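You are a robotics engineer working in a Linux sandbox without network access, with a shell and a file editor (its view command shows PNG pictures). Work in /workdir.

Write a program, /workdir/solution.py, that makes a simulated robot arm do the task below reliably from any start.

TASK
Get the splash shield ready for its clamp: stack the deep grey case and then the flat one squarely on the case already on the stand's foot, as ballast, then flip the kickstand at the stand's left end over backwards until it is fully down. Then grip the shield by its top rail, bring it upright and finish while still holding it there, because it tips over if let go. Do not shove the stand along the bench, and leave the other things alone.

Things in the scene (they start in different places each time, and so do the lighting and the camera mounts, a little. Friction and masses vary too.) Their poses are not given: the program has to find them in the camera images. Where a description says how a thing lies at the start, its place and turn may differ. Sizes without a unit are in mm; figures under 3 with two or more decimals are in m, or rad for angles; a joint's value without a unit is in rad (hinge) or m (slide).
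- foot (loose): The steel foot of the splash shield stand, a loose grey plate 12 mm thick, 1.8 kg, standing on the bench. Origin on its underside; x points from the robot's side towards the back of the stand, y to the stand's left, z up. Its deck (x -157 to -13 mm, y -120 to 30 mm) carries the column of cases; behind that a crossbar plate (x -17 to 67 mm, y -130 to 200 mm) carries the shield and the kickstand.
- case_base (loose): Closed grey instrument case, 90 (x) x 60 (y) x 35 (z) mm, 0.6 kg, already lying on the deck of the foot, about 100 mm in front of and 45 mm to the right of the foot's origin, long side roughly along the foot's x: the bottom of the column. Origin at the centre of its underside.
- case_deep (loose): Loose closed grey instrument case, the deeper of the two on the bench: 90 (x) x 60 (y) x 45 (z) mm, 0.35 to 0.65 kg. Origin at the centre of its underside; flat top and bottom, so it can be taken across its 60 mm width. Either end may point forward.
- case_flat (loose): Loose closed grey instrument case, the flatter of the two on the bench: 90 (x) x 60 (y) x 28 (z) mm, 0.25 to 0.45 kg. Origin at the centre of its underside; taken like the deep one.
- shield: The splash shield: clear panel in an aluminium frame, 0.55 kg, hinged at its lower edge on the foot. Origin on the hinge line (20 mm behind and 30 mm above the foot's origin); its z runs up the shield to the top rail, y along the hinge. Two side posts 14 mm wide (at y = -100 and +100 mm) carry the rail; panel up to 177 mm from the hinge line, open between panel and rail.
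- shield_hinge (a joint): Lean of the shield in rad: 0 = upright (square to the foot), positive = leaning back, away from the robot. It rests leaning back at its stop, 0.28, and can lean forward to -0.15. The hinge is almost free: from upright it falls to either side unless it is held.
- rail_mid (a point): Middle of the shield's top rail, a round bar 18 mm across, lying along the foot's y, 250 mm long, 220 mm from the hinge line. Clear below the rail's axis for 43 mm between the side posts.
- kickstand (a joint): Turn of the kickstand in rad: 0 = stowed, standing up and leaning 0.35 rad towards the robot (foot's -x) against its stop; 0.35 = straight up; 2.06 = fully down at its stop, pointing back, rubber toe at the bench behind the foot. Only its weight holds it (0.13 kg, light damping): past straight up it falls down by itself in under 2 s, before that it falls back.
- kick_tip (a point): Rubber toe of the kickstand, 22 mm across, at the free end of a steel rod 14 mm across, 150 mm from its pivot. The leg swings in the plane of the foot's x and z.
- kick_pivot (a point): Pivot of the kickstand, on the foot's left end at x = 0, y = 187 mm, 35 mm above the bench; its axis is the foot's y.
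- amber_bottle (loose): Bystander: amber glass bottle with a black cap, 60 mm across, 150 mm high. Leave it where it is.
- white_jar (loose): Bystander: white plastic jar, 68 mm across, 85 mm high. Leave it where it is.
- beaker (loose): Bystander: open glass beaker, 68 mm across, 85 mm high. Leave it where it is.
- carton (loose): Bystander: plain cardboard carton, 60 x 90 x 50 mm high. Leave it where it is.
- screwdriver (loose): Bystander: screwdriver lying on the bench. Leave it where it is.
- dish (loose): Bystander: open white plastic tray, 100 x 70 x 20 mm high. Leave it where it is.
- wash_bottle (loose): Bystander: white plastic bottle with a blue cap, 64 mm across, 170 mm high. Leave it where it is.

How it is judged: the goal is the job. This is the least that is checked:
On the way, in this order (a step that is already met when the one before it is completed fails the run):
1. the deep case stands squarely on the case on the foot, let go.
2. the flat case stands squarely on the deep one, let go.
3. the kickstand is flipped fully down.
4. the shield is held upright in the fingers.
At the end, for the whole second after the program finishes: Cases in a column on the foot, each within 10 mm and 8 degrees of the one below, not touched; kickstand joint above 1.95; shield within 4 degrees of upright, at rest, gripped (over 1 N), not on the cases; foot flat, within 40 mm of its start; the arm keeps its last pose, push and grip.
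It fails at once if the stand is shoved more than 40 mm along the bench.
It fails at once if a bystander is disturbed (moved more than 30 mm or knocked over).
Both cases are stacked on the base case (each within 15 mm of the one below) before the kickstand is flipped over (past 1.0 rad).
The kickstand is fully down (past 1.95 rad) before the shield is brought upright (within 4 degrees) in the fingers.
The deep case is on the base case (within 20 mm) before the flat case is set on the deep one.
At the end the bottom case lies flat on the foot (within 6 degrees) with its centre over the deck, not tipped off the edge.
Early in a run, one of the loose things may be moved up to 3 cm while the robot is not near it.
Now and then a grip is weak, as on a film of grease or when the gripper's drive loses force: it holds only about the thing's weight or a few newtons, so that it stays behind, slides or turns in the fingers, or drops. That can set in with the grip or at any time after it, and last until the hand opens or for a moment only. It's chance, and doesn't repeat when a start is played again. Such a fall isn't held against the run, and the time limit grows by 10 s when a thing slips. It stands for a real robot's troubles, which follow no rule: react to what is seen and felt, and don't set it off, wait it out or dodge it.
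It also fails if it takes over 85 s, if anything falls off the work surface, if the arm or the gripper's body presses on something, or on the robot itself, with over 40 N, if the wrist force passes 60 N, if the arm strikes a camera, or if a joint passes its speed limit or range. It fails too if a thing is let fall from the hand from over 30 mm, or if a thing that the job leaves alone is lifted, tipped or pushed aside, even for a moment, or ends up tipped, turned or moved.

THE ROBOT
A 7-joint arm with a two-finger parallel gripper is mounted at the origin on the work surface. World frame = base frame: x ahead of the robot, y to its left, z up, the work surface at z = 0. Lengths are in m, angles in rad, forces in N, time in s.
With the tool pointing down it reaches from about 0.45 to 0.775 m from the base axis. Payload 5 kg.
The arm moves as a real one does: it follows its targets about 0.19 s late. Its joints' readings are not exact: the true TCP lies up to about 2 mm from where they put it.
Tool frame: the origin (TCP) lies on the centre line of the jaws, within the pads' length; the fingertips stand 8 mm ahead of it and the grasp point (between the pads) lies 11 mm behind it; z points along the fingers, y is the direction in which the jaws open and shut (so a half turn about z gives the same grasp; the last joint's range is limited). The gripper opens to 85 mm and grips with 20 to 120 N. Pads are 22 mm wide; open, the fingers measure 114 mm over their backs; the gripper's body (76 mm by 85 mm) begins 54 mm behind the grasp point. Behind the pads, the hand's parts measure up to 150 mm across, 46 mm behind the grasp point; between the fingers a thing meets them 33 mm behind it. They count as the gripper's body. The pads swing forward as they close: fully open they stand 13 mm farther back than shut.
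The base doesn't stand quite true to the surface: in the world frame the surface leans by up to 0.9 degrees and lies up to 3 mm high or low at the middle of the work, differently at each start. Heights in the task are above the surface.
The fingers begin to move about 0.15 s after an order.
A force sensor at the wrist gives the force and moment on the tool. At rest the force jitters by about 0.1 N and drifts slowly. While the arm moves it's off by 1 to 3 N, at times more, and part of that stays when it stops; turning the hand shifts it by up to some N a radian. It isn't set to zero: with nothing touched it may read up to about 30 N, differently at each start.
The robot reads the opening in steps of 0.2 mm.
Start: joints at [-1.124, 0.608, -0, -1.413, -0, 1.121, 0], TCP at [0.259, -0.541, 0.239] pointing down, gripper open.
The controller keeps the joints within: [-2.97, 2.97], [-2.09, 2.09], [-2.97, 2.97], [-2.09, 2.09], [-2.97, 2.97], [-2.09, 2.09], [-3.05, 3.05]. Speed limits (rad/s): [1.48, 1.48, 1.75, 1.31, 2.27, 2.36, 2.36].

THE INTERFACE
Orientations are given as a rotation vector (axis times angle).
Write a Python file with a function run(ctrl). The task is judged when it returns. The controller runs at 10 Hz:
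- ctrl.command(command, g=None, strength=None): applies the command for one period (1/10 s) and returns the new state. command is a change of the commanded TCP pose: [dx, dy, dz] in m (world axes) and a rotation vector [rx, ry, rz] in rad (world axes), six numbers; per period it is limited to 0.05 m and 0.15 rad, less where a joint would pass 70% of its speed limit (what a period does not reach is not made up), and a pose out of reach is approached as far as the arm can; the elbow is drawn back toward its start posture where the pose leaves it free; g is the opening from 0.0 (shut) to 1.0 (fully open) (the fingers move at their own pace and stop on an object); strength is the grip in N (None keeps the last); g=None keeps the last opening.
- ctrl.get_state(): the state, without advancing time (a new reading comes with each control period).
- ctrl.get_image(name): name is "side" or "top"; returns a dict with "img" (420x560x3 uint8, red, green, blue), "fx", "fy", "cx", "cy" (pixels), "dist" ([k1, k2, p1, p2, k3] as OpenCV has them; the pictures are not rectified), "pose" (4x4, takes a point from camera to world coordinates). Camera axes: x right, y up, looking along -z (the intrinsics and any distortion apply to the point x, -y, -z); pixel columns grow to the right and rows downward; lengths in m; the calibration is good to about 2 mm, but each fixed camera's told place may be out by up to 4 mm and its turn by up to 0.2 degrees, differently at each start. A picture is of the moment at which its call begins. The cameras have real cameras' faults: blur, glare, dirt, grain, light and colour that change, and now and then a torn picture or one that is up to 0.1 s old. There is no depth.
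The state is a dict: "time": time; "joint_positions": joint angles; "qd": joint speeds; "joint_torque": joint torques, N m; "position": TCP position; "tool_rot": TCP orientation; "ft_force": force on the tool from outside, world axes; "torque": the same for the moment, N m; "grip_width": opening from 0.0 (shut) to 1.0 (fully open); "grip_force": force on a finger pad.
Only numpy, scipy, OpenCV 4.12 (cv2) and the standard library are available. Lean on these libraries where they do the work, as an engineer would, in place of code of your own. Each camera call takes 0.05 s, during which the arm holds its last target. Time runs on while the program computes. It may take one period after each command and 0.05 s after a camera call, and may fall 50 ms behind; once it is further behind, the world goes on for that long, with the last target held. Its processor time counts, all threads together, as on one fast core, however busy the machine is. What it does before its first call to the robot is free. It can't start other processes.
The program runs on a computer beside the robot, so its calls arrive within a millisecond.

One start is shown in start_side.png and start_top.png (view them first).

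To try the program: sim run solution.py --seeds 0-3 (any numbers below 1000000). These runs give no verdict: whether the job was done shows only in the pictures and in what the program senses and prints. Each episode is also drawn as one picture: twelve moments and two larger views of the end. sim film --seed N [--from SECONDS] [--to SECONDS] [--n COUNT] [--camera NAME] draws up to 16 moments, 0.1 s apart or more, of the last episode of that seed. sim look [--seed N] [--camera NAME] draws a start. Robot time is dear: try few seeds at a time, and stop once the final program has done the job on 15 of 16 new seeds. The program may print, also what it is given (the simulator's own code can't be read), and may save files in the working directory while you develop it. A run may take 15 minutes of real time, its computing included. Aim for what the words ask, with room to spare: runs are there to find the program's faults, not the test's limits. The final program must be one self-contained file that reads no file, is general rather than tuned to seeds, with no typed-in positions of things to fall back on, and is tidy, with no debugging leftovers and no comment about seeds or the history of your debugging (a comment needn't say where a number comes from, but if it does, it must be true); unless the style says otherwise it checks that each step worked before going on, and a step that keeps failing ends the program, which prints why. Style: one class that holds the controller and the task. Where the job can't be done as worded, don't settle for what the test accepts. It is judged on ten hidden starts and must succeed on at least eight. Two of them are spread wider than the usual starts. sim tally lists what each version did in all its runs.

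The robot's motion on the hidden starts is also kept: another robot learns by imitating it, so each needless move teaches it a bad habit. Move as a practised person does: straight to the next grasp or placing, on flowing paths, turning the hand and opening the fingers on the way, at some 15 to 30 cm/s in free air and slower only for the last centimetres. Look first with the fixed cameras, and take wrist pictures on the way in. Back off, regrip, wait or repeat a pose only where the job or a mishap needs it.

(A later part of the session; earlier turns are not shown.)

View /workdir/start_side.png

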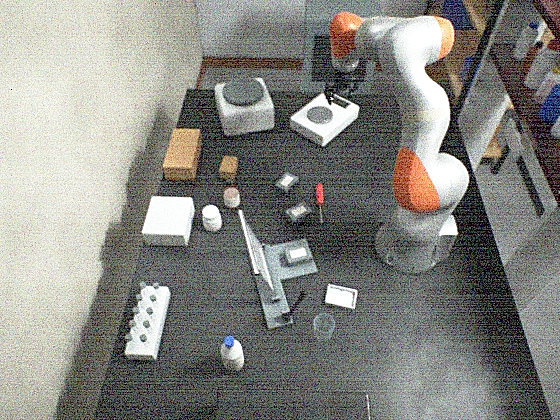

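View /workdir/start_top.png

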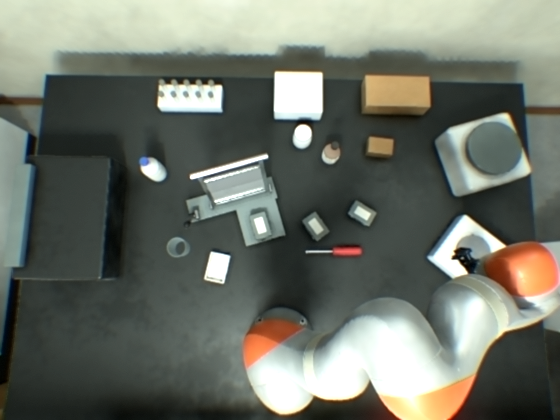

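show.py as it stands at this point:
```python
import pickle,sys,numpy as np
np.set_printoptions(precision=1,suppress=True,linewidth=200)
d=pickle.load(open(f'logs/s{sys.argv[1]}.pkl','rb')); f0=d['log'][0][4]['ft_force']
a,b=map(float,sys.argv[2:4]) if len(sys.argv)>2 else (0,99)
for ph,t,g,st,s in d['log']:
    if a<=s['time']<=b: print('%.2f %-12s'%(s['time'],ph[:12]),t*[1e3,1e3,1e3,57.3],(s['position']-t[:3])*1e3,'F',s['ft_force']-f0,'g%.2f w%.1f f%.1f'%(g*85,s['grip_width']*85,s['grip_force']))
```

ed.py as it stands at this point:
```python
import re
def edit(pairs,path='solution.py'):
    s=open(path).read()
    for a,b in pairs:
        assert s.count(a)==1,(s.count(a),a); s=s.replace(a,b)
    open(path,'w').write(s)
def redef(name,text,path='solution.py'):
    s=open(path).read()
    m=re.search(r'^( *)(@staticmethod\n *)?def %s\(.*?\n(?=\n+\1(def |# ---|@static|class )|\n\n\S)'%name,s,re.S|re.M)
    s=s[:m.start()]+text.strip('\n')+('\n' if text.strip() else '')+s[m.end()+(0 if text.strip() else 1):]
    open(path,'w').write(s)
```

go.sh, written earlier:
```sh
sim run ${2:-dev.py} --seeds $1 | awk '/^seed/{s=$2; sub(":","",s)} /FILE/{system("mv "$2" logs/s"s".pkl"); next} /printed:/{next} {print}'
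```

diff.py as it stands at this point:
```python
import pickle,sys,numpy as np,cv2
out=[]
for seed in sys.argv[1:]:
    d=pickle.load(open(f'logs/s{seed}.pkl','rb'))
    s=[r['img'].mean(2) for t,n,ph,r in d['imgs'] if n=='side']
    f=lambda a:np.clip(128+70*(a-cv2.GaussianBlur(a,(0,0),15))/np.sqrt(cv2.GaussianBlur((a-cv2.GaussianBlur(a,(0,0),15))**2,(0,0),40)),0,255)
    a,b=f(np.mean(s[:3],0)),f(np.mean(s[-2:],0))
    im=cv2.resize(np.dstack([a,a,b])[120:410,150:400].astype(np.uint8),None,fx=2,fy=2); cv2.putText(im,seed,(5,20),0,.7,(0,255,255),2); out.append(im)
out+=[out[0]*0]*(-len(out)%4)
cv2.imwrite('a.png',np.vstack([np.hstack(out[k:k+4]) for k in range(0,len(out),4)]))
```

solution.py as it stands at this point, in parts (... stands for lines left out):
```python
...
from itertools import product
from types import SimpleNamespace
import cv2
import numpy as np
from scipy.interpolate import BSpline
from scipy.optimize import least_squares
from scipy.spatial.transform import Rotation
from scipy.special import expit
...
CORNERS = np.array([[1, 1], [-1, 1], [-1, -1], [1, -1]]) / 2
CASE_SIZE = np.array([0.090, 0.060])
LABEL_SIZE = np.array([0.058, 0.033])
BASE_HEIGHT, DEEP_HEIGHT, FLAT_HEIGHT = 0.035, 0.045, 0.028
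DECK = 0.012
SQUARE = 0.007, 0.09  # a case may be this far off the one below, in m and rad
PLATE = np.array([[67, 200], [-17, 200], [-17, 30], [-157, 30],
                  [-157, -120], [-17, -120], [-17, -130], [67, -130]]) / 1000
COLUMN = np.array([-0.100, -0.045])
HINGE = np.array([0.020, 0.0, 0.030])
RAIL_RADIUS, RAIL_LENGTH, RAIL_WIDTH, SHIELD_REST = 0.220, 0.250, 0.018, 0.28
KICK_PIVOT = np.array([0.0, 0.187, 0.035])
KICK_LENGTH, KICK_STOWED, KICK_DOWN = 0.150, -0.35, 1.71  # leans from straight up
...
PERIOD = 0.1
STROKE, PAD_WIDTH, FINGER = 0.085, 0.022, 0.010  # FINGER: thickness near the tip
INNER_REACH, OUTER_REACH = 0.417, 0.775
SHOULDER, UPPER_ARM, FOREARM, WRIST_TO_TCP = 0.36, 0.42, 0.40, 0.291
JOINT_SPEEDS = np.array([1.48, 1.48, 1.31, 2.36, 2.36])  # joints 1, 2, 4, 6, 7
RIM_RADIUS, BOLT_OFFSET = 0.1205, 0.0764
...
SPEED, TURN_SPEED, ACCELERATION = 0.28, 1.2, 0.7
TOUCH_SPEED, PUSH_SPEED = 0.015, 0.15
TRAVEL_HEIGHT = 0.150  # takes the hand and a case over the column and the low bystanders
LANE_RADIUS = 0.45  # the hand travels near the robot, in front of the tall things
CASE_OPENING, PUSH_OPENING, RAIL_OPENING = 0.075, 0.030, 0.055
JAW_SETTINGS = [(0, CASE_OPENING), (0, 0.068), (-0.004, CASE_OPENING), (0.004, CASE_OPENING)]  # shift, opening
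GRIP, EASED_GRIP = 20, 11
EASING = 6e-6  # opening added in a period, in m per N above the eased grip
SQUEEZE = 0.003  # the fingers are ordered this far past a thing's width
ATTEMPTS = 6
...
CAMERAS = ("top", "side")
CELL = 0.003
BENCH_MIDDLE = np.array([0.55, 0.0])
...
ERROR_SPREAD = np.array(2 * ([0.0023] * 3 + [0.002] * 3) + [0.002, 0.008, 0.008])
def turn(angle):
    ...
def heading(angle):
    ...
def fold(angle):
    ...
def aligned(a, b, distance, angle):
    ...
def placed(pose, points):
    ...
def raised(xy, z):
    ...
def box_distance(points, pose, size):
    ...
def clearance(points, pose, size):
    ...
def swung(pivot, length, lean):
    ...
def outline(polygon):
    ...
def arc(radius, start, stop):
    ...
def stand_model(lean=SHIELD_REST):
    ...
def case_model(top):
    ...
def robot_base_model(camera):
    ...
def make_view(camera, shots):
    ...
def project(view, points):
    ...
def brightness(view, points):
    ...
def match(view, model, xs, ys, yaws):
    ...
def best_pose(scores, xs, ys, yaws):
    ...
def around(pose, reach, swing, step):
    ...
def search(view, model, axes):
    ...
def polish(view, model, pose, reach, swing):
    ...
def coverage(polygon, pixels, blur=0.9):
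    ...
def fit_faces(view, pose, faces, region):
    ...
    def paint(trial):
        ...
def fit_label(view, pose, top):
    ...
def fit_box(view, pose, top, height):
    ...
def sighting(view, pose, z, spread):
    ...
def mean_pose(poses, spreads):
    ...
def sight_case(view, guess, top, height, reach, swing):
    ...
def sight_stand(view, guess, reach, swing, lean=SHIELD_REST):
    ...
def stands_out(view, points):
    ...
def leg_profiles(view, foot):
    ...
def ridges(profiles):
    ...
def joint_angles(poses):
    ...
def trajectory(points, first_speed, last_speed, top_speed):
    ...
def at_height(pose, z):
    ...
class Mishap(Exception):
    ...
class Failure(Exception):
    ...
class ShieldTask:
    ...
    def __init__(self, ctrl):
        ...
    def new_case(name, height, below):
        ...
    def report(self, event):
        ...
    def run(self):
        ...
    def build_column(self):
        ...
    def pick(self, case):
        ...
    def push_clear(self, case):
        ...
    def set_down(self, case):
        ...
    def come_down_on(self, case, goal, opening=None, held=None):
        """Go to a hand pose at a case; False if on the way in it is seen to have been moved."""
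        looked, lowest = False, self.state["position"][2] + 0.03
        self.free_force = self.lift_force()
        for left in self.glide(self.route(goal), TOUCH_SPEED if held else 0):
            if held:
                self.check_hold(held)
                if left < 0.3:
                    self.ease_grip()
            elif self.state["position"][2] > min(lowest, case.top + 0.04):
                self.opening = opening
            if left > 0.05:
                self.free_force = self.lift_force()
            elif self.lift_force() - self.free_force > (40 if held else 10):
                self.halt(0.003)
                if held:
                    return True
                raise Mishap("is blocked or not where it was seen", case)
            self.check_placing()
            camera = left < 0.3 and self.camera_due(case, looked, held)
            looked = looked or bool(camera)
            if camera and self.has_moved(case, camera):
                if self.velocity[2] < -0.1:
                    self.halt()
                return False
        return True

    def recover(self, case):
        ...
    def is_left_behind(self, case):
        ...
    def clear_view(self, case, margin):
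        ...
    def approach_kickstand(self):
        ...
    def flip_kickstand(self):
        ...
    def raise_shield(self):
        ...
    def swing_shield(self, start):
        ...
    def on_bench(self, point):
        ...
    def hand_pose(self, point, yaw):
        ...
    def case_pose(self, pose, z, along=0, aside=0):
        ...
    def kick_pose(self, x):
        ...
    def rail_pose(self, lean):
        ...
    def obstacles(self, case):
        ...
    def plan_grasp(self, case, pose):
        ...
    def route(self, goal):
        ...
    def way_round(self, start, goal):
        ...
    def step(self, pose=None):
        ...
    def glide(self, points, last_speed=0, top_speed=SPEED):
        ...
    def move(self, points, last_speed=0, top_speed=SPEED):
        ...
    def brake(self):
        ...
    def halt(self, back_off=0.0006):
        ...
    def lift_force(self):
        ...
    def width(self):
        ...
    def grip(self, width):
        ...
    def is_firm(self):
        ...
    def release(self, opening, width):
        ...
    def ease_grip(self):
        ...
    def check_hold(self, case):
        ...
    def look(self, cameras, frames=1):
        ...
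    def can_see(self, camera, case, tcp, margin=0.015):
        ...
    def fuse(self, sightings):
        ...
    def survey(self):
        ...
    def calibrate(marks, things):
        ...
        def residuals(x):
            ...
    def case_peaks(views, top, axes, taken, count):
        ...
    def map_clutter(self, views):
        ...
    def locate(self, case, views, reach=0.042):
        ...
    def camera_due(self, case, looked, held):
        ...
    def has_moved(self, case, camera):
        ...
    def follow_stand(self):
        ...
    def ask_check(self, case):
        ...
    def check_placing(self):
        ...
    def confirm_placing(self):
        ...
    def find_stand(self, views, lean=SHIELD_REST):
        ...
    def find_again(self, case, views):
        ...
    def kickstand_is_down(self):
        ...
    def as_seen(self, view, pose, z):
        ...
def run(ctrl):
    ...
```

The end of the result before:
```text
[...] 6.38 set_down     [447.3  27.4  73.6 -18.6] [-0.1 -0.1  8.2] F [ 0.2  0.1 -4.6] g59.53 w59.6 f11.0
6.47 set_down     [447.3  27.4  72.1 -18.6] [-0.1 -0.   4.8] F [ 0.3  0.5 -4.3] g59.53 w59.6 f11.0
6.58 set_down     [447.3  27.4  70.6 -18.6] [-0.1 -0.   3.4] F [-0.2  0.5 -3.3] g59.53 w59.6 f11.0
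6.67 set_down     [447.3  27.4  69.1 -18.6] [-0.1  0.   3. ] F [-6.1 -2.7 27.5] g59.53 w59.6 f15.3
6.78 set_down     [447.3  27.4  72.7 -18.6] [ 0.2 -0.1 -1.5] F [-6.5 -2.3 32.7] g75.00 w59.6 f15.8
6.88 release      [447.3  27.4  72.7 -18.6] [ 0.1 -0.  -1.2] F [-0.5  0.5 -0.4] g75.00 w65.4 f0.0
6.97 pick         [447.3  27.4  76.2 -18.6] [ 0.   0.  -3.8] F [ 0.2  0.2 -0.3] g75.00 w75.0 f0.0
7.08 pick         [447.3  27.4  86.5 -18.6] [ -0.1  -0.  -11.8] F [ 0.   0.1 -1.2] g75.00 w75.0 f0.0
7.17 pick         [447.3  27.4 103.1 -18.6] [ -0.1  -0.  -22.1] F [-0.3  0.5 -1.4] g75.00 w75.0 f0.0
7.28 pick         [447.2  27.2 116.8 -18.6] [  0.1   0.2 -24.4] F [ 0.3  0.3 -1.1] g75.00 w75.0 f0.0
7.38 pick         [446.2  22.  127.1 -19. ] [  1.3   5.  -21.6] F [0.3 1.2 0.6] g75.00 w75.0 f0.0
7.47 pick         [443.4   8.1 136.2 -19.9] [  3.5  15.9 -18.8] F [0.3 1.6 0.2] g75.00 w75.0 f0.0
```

```bash
cd /workdir; python3 show.py 19 8.3 11; python3 - <<'E'
import cv2,numpy as np,glob,os,pickle
from solution import *
d=pickle.load(open('logs/s19.pkl','rb')); o=[]; P=raised(d['cases'][2][:2],.028)
for t,n,ph,r in d['imgs'][:2]+d['imgs'][-10:]:
    v=make_view(n,[r]); u=project(v,P).astype(int)
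    im=cv2.resize(r['img'][u[1]-50:u[1]+50,u[0]-50:u[0]+50],None,fx=4,fy=4,interpolation=cv2.INTER_CUBIC); cv2.circle(im,tuple(np.int32((project(v,P)-u+50.5)*4)),2,(255,0,0)); cv2.putText(im,f'{t:.2f} {n}',(5,15),0,.5,(255,255,0)); o.append(im)
cv2.imwrite('a.png',np.vstack([np.hstack(o[k:k+4]) for k in range(0,12,4)])[...,::-1])
E
sim tally | tail -3
```

View /workdir/a.png

View /workdir/pics/film_71_19.png

```text
8.32 pick         [ 426.5 -193.4  150.   -35.2] [-6.8 39.9 -0.1] F [-1.4 -0.5  0.4] g75.00 w75.0 f0.0
8.43 pick         [ 438.6 -205.5  150.   -37.4] [-15.   30.2   0. ] F [-1.5 -0.4 -0.4] g75.00 w75.0 f0.0
8.57 pick         [ 456.1 -212.6  150.   -39.7] [-21.4  15.4   0. ] F [-1.  -0.2  0.3] g75.00 w75.0 f0.0
8.68 pick         [ 480.5 -213.9  150.   -42.1] [-34.2   8.2   0.1] F [-1.7 -0.6  0.6] g75.00 w75.0 f0.0
8.78 pick         [ 507.8 -209.4  150.   -44.4] [-43.1  -1.2   0.1] F [-1.1 -0.8  0.2] g75.00 w75.0 f0.0
8.88 pick         [ 534.6 -202.9  148.9  -46.4] [-46.6  -8.1   1.2] F [-0.9 -0.5  0.6] g75.00 w75.0 f0.0
8.97 pick         [ 561.2 -196.4  145.1  -48.4] [-47.5 -11.1   4.4] F [-1.  -0.1 -0.1] g75.00 w75.0 f0.0
9.07 pick         [ 586.3 -190.3  137.   -50.3] [-46.4 -12.   10.3] F [-0.5 -0.2  0.2] g75.00 w75.0 f0.0
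9.18 pick         [ 604.3 -185.9  125.2  -51.7] [-38.9 -10.5  16.8] F [-0.3  0.7  0.8] g75.00 w75.0 f0.0
9.28 pick         [ 615.5 -183.1  110.5  -52.5] [-28.3  -7.7  22.7] F [0.5 0.3 0.5] g75.00 w75.0 f0.0
9.38 pick         [ 620.8 -181.8   92.1  -52.9] [-17.6  -4.9  28.9] F [1.8 0.8 0.5] g75.00 w75.0 f0.0
9.53 pick         [ 621.3 -181.7   68.1  -52.9] [-5.  -1.4 31.9] F [1.  0.9 1.2] g75.00 w75.0 f0.0
9.68 pick         [ 621.3 -181.7   44.1  -52.9] [-1.  -0.4 33.1] F [0.6 1.  0.9] g75.00 w75.0 f0.0
9.78 pick         [ 621.3 -181.7   26.9  -52.9] [-0.1 -0.2 33.1] F [0.2 0.1 0.8] g75.00 w75.0 f0.0
9.88 pick         [ 621.3 -181.7   16.6  -52.9] [ 0.1 -0.1 25.5] F [-0.1  0.5 -0.3] g75.00 w75.0 f0.0
9.97 pick         [ 621.3 -181.7   13.2  -52.9] [ 0.  -0.  14.9] F [-0.1  0.4 -1.5] g75.00 w75.0 f0.0
version 7, probe.py: 1 runs, on seeds 39; peak wrist force 13 N, highest fall 0 mm, largest shift of a thing to be left alone 0 mm
version 8, dev.py: 10 runs, on seeds 19,29,34,36; peak wrist force 91 N, highest fall 10 mm, largest shift of a thing to be left alone 0 mm
The program as it stands hasn't run.
```

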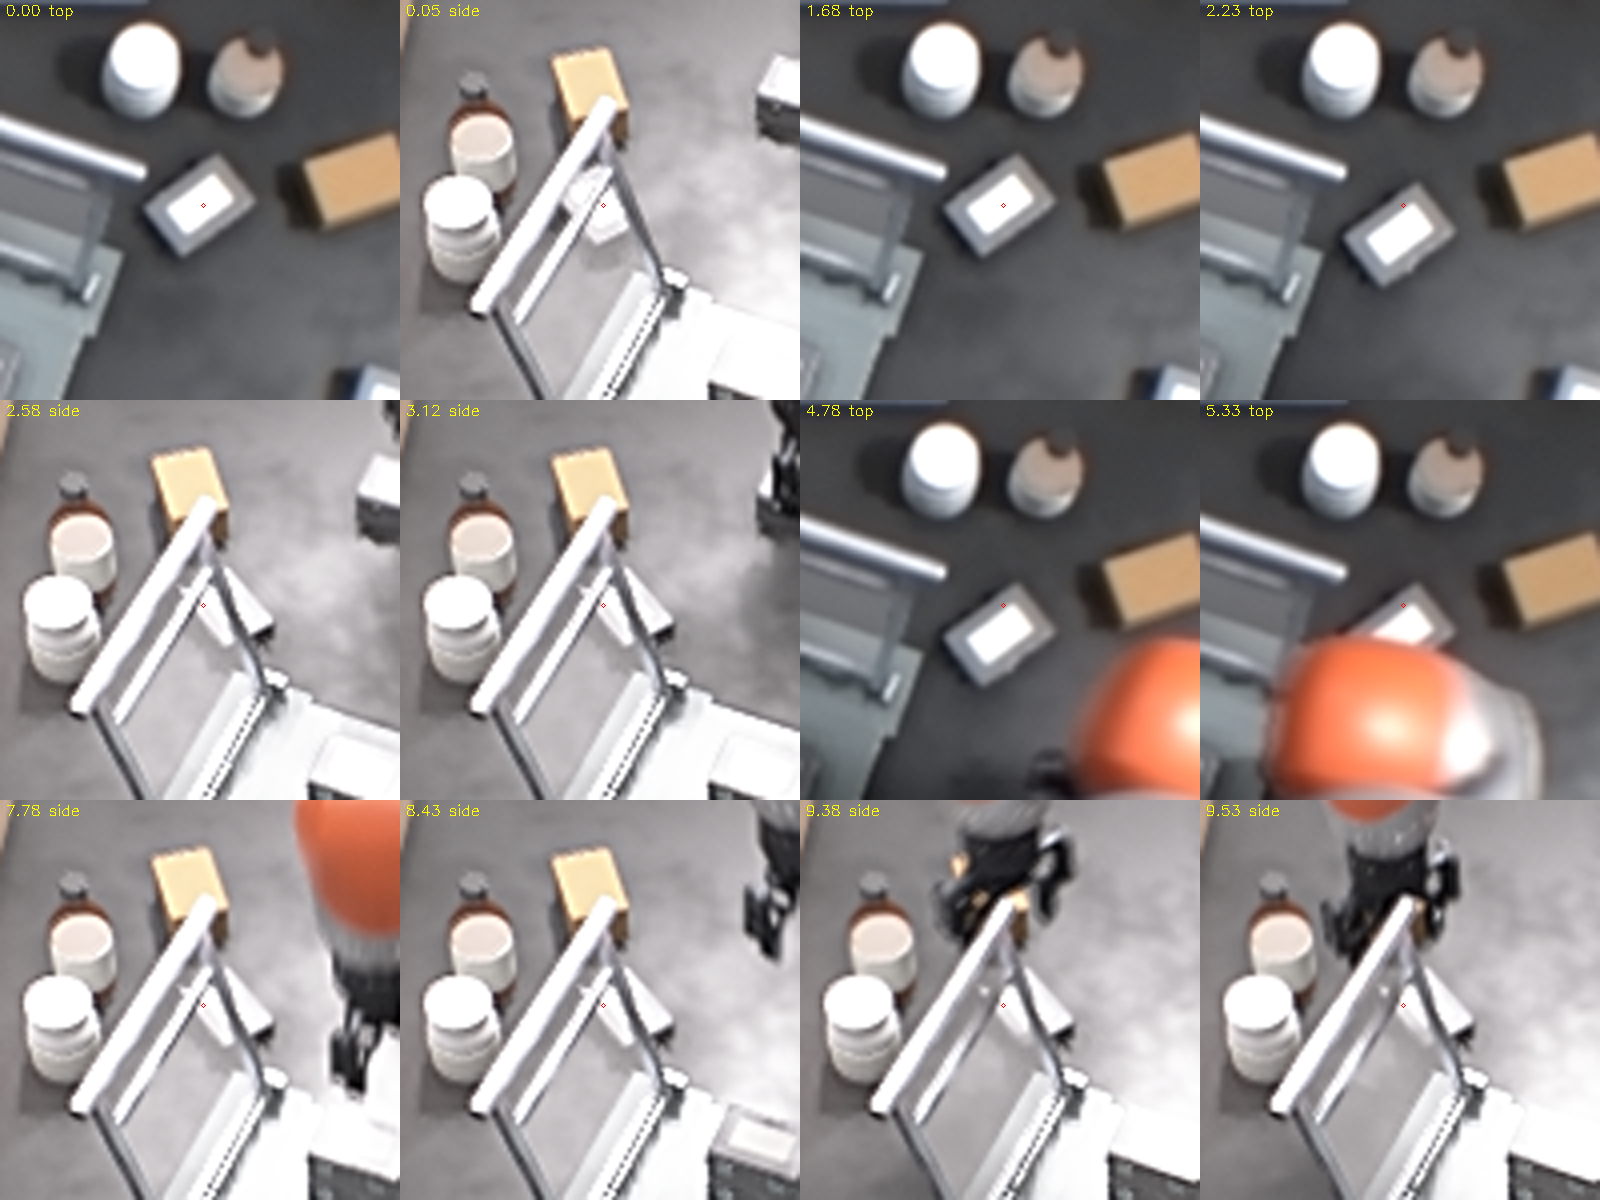

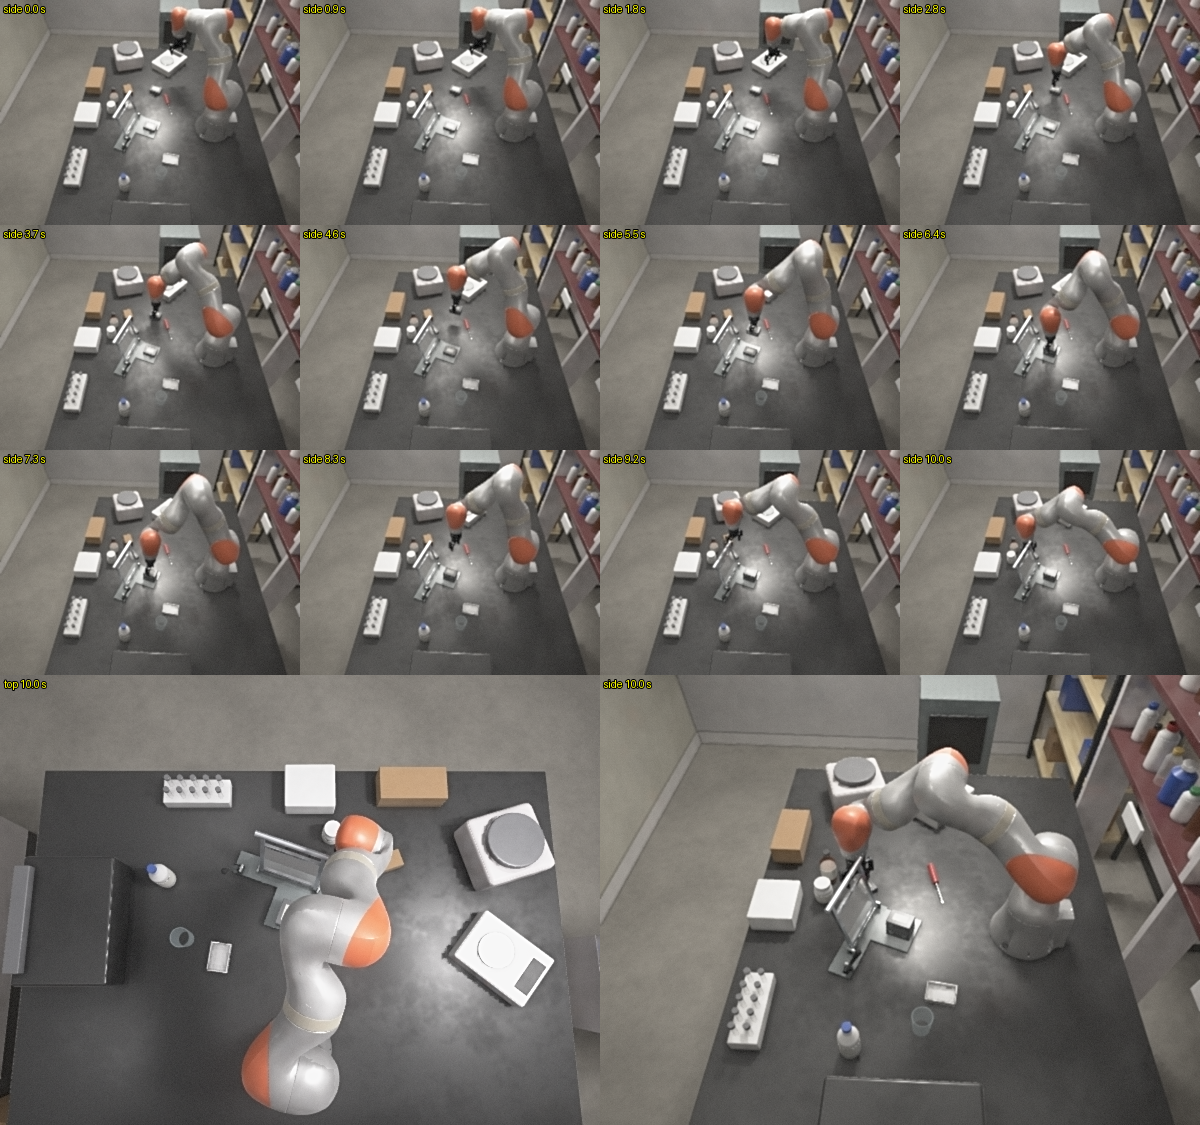

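```bash
cd /workdir; python3 - <<'E'
from ed import *
redef('has_moved','''
    def watch(self, camera, case, held):
        """Take a picture and follow the cases in it; returns whether this one has been moved."""
        views = self.look([camera])
        for other in self.cases:
            if not (other is case or other is held or other.stacked) and self.can_see(
                    camera, other, self.state["position"], 0.05):
                self.has_moved(other, views)
        return self.has_moved(case, views)

    def has_moved(self, case, views):
        """Whether a case has been moved, in which event its new pose is taken over."""
        pose, clear = self.locate(case, views)
        if not clear or aligned(pose, case.pose, 0.0045, 0.2):
            return False
        self.report(f"the {case.name} case has been moved")
        case.pose = np.r_[pose[:2], case.pose[2]] if aligned(pose, case.pose, 1, 0.1) else pose
        if case is self.base:
            self.find_stand(views)
        return True
''')
edit([("self.has_moved(case, camera):","self.watch(camera, case, held):"),("= 20, 11","= 20, 9")])
edit([("HOOK=None","HOOK=None\nSETUP=None"),("    try:\n        T.run()","    if SETUP: SETUP(T)\n    try:\n        T.run()")],'dev.py')
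E
cat > mkinj.sh <<'E'
cat dev.py > inj.py; cat >> inj.py <<'F'
import random
def SETUP(T):
    rng=random.Random(int(abs(T.state['ft_force'][0])*1e6)+SALT); orig=T.set_down; plan={T.deep.name:rng.uniform(.02,.95),T.flat.name:rng.uniform(.02,.95)}
    def set_down(case):
        frac=plan.pop(case.name,None); step=T.step; a=T.target[:2].copy(); L=np.linalg.norm(case.below.pose[:2]-a); n=[0]
        if frac is not None and MODE=='slide': T.grasp.rise-=.011; frac=None
        def s(pose=None):
            n[0]+=1
            if frac is not None and not s.done and (n[0]>1 if MODE=='stay' else np.linalg.norm(T.target[:2]-a)>max(frac,LO)*L):
                s.done=True; T.opening=.063; print('INJECT',case.name,'%.2f'%frac,T.target[:3]*1e3)
            step(pose)
        s.done=False; T.step=s
        try: orig(case)
        finally: T.step=step
    T.set_down=set_down
F
echo "MODE='$1'; LO=${2:-0}; SALT=1" >> inj.py
E
sh go.sh 19; sh mkinj.sh slide; sh go.sh 41 inj.py; sh mkinj.sh stay; sh go.sh 43 inj.py; sh mkinj.sh drop; sh go.sh 44-46 inj.py
```

```text
seed 19: ran (29.64 s, 1.74 s of it while the program computed)
  peaks (forces smoothed over 0.04 s; joint_speed as a share of its limit): {'wrist_N': 33.98, 'joint_speed': 0.56}
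    2.4 has_moved flat ['top'] [-28.7   0.6   0.3] True z147
    2.4 s: the flat case has been moved
    2.8 has_moved flat ['side'] None False z107
    6.9 set deep Fmax 35.3 eased 8.9
    8.0 check_placing deep ['side'] [ 1.3 -1.1  2.8] False z55
    8.3 has_moved flat ['side'] None False z122
    9.4 has_moved flat ['side'] None False z93
    9.5 has_moved flat ['side'] None False z71
    12.7 has_moved deep ['side'] [ 1.3 -0.8 -4. ] True z54
    13.8 set flat Fmax 24.9 eased 9.0
    15.8 s: the flat case has not been seen on the column
    19.1 find_again False [447.3  27.4 -18.6] 0.12 False
    20.7 find_again True [448.3  27.5 161.7] 0.12 True
    28.2 s: the shield is held upright
    DONE 28.2 w 17.0 f 21.4
seed 19 drawn, picture: /workdir/pics/film_72_19.png
1 run
seed 41: ran (22.47 s, 0.68 s of it while the program computed)
  peaks (forces smoothed over 0.04 s; joint_speed as a share of its limit): {'wrist_N': 37.59, 'joint_speed': 0.39}
    3.0 has_moved deep ['side'] [-1.7 -2.8  1.3] True z89
    3.2 has_moved deep ['side'] [-1.1 -1.   7.3] True z67
    7.7 set deep Fmax 40.2 eased 9.0
    8.7 check_placing deep ['side'] [-1.7 -1.   0. ] True z55
    13.1 has_moved deep ['side'] [-0.5  0.2 -7.2] True z53
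    14.0 set flat Fmax 29.5 eased 11.4
    15.8 check_placing flat ['top'] [-0.3 -1.  -0.4] True z76
    21.1 s: the shield is held upright
    DONE 21.1 w 17.0 f 21.7
seed 41 drawn, picture: /workdir/pics/film_73_41.png
1 run
seed 43: ran (36.26 s, 0.71 s of it while the program computed)
  peaks (forces smoothed over 0.04 s; joint_speed as a share of its limit): {'wrist_N': 16.73, 'joint_speed': 0.58}
    2.6 has_moved deep ['top'] [ -1.5 -18.8   0. ] True z140
    2.5 s: the deep case has been moved
    INJECT deep 0.27 [ 586.7 -143.6   32.7]
    5.0 s: the deep case slipped from the fingers
    6.2 recover deep ['side'] [ 0.6 -1.8 -1.7] True z99
    10.7 set deep Fmax 20.3 eased 9.0
    11.7 check_placing deep ['side'] [-2.2 -2.2 -1.2] False z53
    13.1 has_moved flat ['side'] [ 1.5 -4.7 -1.8] True z77
    13.0 s: the flat case has been moved
    13.4 has_moved flat ['side'] [-1.1  2.7 -1.3] True z70
    13.6 has_moved flat ['side'] [-2.2  8.6 -2. ] True z68
    13.5 s: the flat case has been moved
    13.9 has_moved flat ['side'] [ 0.6 -5.3 -1.6] True z65
    13.9 s: the flat case has been moved
    INJECT flat 0.13 [ 581.7 -325.8   24.5]
    15.4 s: the flat case slipped from the fingers
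    16.6 recover flat ['side'] [ 0.2 -3.8 -0.8] True z100
    18.5 s: the flat case slipped from the fingers
    19.7 recover flat ['side'] [-0.1 -0.4 -1.7] True z101
    21.6 s: the flat case slipped from the fingers
    22.8 recover flat ['side'] [-0.2 -0.6 -1.7] True z101
    25.4 has_moved deep ['top'] [-3.3 -3.  -0.2] True z54
    26.1 has_moved deep ['top'] [-3.2 -3.  -0.4] True z58
    26.5 has_moved deep ['side'] [-2.2 -3.8 -0.3] True z56
    27.7 set flat Fmax 18.8 eased 9.0
    29.4 check_placing flat ['top'] [ 1.5 -2.1 -4. ] True z83
    34.9 s: the shield is held upright
    DONE 34.9 w 17.2 f 21.2
seed 43 drawn, picture: /workdir/pics/film_74_43.png
1 run
seed 44: ran (33.84 s, 1.14 s of it while the program computed)
  peaks (forces smoothed over 0.04 s; joint_speed as a share of its limit): {'wrist_N': 21.74, 'joint_speed': 0.56}
    2.5 has_moved deep ['top'] [-21.6 -10.6   1.7] True z123
    2.5 s: the deep case has been moved
    INJECT deep 0.50 [ 513.1 -132.9  150. ]
    5.8 s: the deep case slipped from the fingers
    7.8 find_again True [ 505.8 -106.9    0.5] 0.05438518501550213 False
    12.0 s: the deep case slipped from the fingers
    14.2 find_again True [508.4  16.4  14.9] 0.092 True
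    INJECT flat 0.56 [460.9 -89.6 150. ]
    18.4 s: the flat case slipped from the fingers
    20.6 find_again True [430.2 -93.2 137. ] 0.028 False
    20.8 check_placing deep ['top'] [ 0.1 -0.2  0.1] True z108
    25.4 set flat Fmax 26.7 eased 9.0
    27.1 check_placing flat ['top'] [-0.6 -1.1 -0.3] True z76
    32.4 s: the shield is held upright
    DONE 32.4 w 17.0 f 21.5
seed 45: ran (26.36 s, 3.01 s of it while the program computed)
  peaks (forces smoothed over 0.04 s; joint_speed as a share of its limit): {'wrist_N': 22.24, 'joint_speed': 0.58}
    5.9 has_moved base ['top'] [ 2.  -1.   0.7] False z103
    INJECT deep 0.73 [439.4  18.2 150. ]
    6.4 has_moved base ['top'] [ 2.  -6.8 -0.6] False z103
    6.5 s: the deep case slipped from the fingers
    8.9 find_again True [503.3  42.6   5.1] 0.045 False
    14.1 set deep Fmax 26.7 eased 8.4
    15.2 check_placing deep ['side'] [-0.8 -1.5 -0. ] True z56
    15.5 has_moved flat ['top'] [ -5.3 -28.2   0.6] True z122
    15.5 s: the flat case has been moved
    18.7 has_moved deep ['top'] [1.4 0.8 0. ] False z53
    19.3 has_moved deep ['top'] [ 4.8 -2.7  0.4] False z58
    INJECT flat 0.70 [430.1  73.4 150. ]
    19.6 s: the flat case slipped from the fingers
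    22.6 find_again False [429.2 131.9   6.8] 0.028 False
    25.0 find_again False [429.2 131.9   6.8] 0.028 False
    FAIL the flat case was not found again with its lid up
seed 46: ran (32.26 s, 0.91 s of it while the program computed)
  peaks (forces smoothed over 0.04 s; joint_speed as a share of its limit): {'wrist_N': 22.05, 'joint_speed': 0.51}
    2.8 has_moved flat ['side'] [-3.7 14.8  0.5] True z105
    2.8 s: the flat case has been moved
    INJECT deep 0.91 [509.   99.6 138.6]
    6.8 s: the deep case slipped from the fingers
    9.0 find_again True [512.7 145.3  10.3] 0.092 False
    13.3 set deep Fmax 19.4 eased 9.0
    14.4 check_placing deep ['side'] [-0.2  0.3 -0.1] True z57
    INJECT flat 0.90 [504.1 104.3 147.3]
    17.9 s: the flat case slipped from the fingers
    20.1 find_again True [496.8 115.6  23.9] 0.12 False
    23.9 set flat Fmax 25.9 eased 9.1
    25.6 check_placing flat ['top'] [-0.2 -0.3 -0.5] True z76
    30.9 s: the shield is held upright
    DONE 30.9 w 17.0 f 21.6
seed 44 drawn, picture: /workdir/pics/film_77_44.png
seed 45 drawn, picture: /workdir/pics/film_77_45.png
seed 46 drawn, picture: /workdir/pics/film_77_46.png
3 run
```

```bash
cd /workdir; python3 show.py 43 17.3 18.9; echo;python3 show.py 44 10 12.3; echo; python3 show.py 41 6.7 7.8; python3 - <<'E'
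import cv2,numpy as np,glob,os,pickle
from solution import *
o=[]
for seed,P,f in ((43,[.58,-.325,.028],lambda t,n,ph:12.8<t<14 or 16<t<16.52),(45,[.43,.13,.03],lambda t,n,ph:21.2<t<25),(44,[.505,-.1,.03],lambda t,n,ph:7<t<7.9),(19,[.447,.03,.12],lambda t,n,ph:17<t<19)):
  d=pickle.load(open(f'logs/s{seed}.pkl','rb')); L=[x for x in d['imgs'] if f(*x[:3])]
  for t,n,ph,r in (L[:6] if seed==43 else L[-2:]):
    v=make_view(n,[r]); u=project(v,np.array(P)).astype(int)
    im=cv2.resize(r['img'][u[1]-50:u[1]+50,u[0]-50:u[0]+50],None,fx=4,fy=4,interpolation=cv2.INTER_CUBIC);  cv2.putText(im,f'{seed} {t:.2f} {n}',(5,15),0,.5,(255,255,0)); o.append(im)
o+=[o[0]*0]*(-len(o)%4)
cv2.imwrite('a.png',np.vstack([np.hstack(o[k:k+4]) for k in range(0,len(o),4)])[...,::-1])
E
```

View /workdir/a.png

```text
17.31 pick         [ 581.9 -329.6   43.    28.8] [ 0.2 -0.  29.4] F [ 0.  -0.3 -0.6] g75.00 w75.0 f0.0
17.41 pick         [ 581.9 -329.6   28.6   28.8] [ 0.3 -0.1 28.3] F [-0.6 -0.2 -0.1] g75.00 w75.0 f0.0
17.51 pick         [ 581.9 -329.6   20.    28.8] [ 0.2 -0.1 21.6] F [-0.2 -0.4 -0.9] g75.00 w75.0 f0.0
17.61 pick         [ 581.9 -329.6   17.1   28.8] [-0.  -0.  12.5] F [-0.5  0.4 -1.9] g75.00 w75.0 f0.0
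17.76 pick         [ 581.9 -329.6   17.1   28.8] [-0.1  0.   3.2] F [-0.2  0.4 -1.1] g57.00 w75.0 f0.0
17.86 pick         [ 581.9 -329.6   20.9   28.8] [-0.1  0.  -2.4] F [-0.   0.1 -0.8] g57.00 w69.2 f0.0
17.96 pick         [ 581.9 -329.6   20.9   28.8] [-0.  -0.  -1.6] F [-0.6  0.6 -3.7] g57.00 w59.2 f24.6
18.06 grip         [ 581.9 -329.6   20.9   28.8] [-0.1  0.  -0.8] F [ 0.1 -0.2 -3.3] g57.00 w59.2 f24.6
18.16 set_down     [ 581.9 -329.6   24.4   28.8] [-0.1  0.  -3.7] F [ 0.5 -0.1 -2.5] g57.00 w59.2 f24.3
18.26 set_down     [ 581.9 -329.6   34.9   28.8] [ -0.1   0.  -12. ] F [-0.  -0.4 -3.1] g57.00 w59.2 f21.9
18.36 set_down     [ 581.9 -329.6   52.3   28.8] [ -0.2   0.1 -23. ] F [ 0.   0.2 -3.2] g57.00 w59.1 f21.9
18.46 set_down     [ 581.9 -329.6   76.5   28.8] [ -0.1  -0.  -34.9] F [-0.7  0.4 -1.9] g57.00 w57.0 f0.0
18.56 recover      [ 581.9 -329.6   88.6   28.8] [  0.1  -0.1 -29.2] F [ 0.4 -0.6 -0.3] g57.00 w57.0 f0.0
18.66 release      [ 581.9 -329.6   88.6   28.8] [  0.3  -0.2 -13.4] F [-0.2 -0.   1.1] g75.00 w57.0 f0.0
18.76 release      [ 581.9 -329.6   88.6   28.8] [ 0.3 -0.2 -5.1] F [-0.1 -0.   0.5] g75.00 w62.8 f0.0
18.86 release      [ 581.9 -329.6   88.6   28.8] [ 0.1 -0.1 -1.9] F [-0.1  0.1 -0.1] g75.00 w74.6 f0.0

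10.12 set_down     [ 505.8 -106.9   51.9    0.5] [ -0.2   0.  -10.6] F [-0.  -0.1 -6.4] g61.34 w61.5 f22.2
10.22 set_down     [ 505.8 -106.9   68.3    0.5] [ -0.2   0.  -21.3] F [ 0.  -0.  -7.3] g61.42 w61.5 f22.3
10.32 set_down     [ 505.8 -106.9   91.1    0.5] [ -0.2   0.1 -32.8] F [ 0.3 -0.1 -6.6] g61.50 w61.5 f21.0
10.42 set_down     [ 505.4 -105.6  116.3    0.7] [  0.4  -1.3 -40.6] F [ 0.1 -0.  -6.4] g61.57 w61.6 f19.5
10.57 set_down     [ 503.9 -100.4  134.4    1.3] [  2.1  -5.5 -29.9] F [-0.1 -0.2 -4.4] g61.64 w61.6 f18.2
10.67 set_down     [501.3 -92.  145.    2.3] [  3.6 -11.  -24.6] F [ 0.4 -1.  -5.1] g61.69 w61.6 f17.0
10.77 set_down     [497.8 -80.3 149.7   3.7] [  5.3 -16.8 -15.8] F [-0.1 -0.6 -4.9] g61.74 w61.8 f16.0
10.87 set_down     [493.4 -63.2 150.    5.8] [  6.9 -24.7  -7.2] F [-0.  -1.5 -4.3] g61.78 w61.8 f15.2
10.97 set_down     [492.4 -39.5 150.    8.7] [  4.6 -34.8  -2.8] F [-0.8 -1.9 -4.4] g61.82 w61.8 f14.4
11.07 set_down     [496.9 -16.7 150.   11.4] [ -2.  -39.1  -1.1] F [-1.6 -1.1 -5.2] g61.85 w61.8 f13.8
11.17 set_down     [502.3  -0.7 147.9  13.4] [ -6.3 -34.2   1.5] F [-1.1  0.2 -5.2] g61.88 w61.8 f13.2
11.27 set_down     [505.8   9.5 141.   14.6] [ -6.4 -25.7   7.4] F [-0.3  0.9 -4.3] g61.91 w61.8 f12.8
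11.37 set_down     [507.9  15.4 128.9  15.3] [ -4.9 -17.4  15.4] F [-0.2  1.3 -4.1] g61.93 w62.0 f12.4
11.47 set_down     [508.4  16.9 109.8  15.5] [-2.5 -9.2 26.1] F [ 0.6  1.3 -4. ] g61.95 w62.0 f12.0
11.62 set_down     [508.4  16.9  92.1  15.5] [-0.6 -2.2 25.2] F [ 0.   0.1 -5.5] g61.97 w62.0 f11.6
11.72 set_down     [508.4  16.9  80.8  15.5] [-0.1 -0.8 23.3] F [ 0.4 -0.4 -5.7] g61.98 w62.0 f11.3
11.82 set_down     [508.4  16.9  76.1  15.5] [-0.1 -0.3 15.4] F [ 0.1 -0.1 -6.7] g62.00 w62.0 f11.1
11.92 set_down     [508.4  16.9  74.6  15.5] [-0.2 -0.1  8.1] F [-0.1  0.1 -6.5] g62.02 w62.0 f10.8
12.02 set_down     [508.4  16.9  73.1  15.5] [-0.1  0.   4.8] F [ 0.1  0.  -0.7] g62.03 w62.0 f0.0
12.12 recover      [508.4  16.9  72.3  15.5] [ 0.  -0.   2.8] F [-0.2  0.  -0.2] g62.03 w62.0 f0.0
12.22 release      [508.4  16.9  72.3  15.5] [-0.  -0.   1.2] F [-0.2 -0.1 -0.5] g75.00 w62.0 f0.0

6.72 set_down     [467.8  43.3 117.7  23.6] [  5.2 -18.1  18.1] F [ 0.2  1.4 -3.1] g59.63 w59.6 f9.1
6.88 set_down     [467.6  44.1 101.3  23.9] [ 1.7 -5.8 21.1] F [-0.1  0.4 -2.1] g59.63 w59.6 f9.0
6.97 set_down     [467.6  44.1  82.8  23.9] [ 0.9 -2.3 28.4] F [ 0.5  0.5 -2.8] g59.63 w59.6 f9.0
7.08 set_down     [467.6  44.1  70.9  23.9] [ 0.5 -0.9 25.4] F [ 0.8  0.1 -4.1] g59.63 w59.6 f9.0
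7.17 set_down     [467.6  44.1  66.   23.9] [ 0.2 -0.3 16.6] F [ 0.3  0.4 -5.1] g59.63 w59.6 f9.0
7.28 set_down     [467.6  44.1  64.5  23.9] [ 0.  -0.1  8.7] F [ 0.5 -0.1 -4.8] g59.63 w59.6 f9.0
7.38 set_down     [467.6  44.1  63.   23.9] [0.3 0.2 5.4] F [-4.2  2.9 32.9] g59.63 w59.8 f17.2
7.47 set_down     [467.6  44.1  61.5  23.9] [0.6 0.3 4.2] F [-3.6  3.4 37. ] g59.68 w59.8 f19.1
7.58 set_down     [467.6  44.1  66.3  23.9] [ 0.7  0.3 -2.2] F [-1.9  3.6 33.5] g75.00 w59.8 f17.8
7.67 release      [467.6  44.1  66.3  23.9] [ 0.2  0.1 -1.8] F [-0.2 -0.2 -0.2] g75.00 w65.5 f0.0
7.78 pick         [467.6  44.1  69.7  23.9] [-0. -0. -4.] F [ 0.6  0.3 -0.3] g75.00 w75.0 f0.0
```

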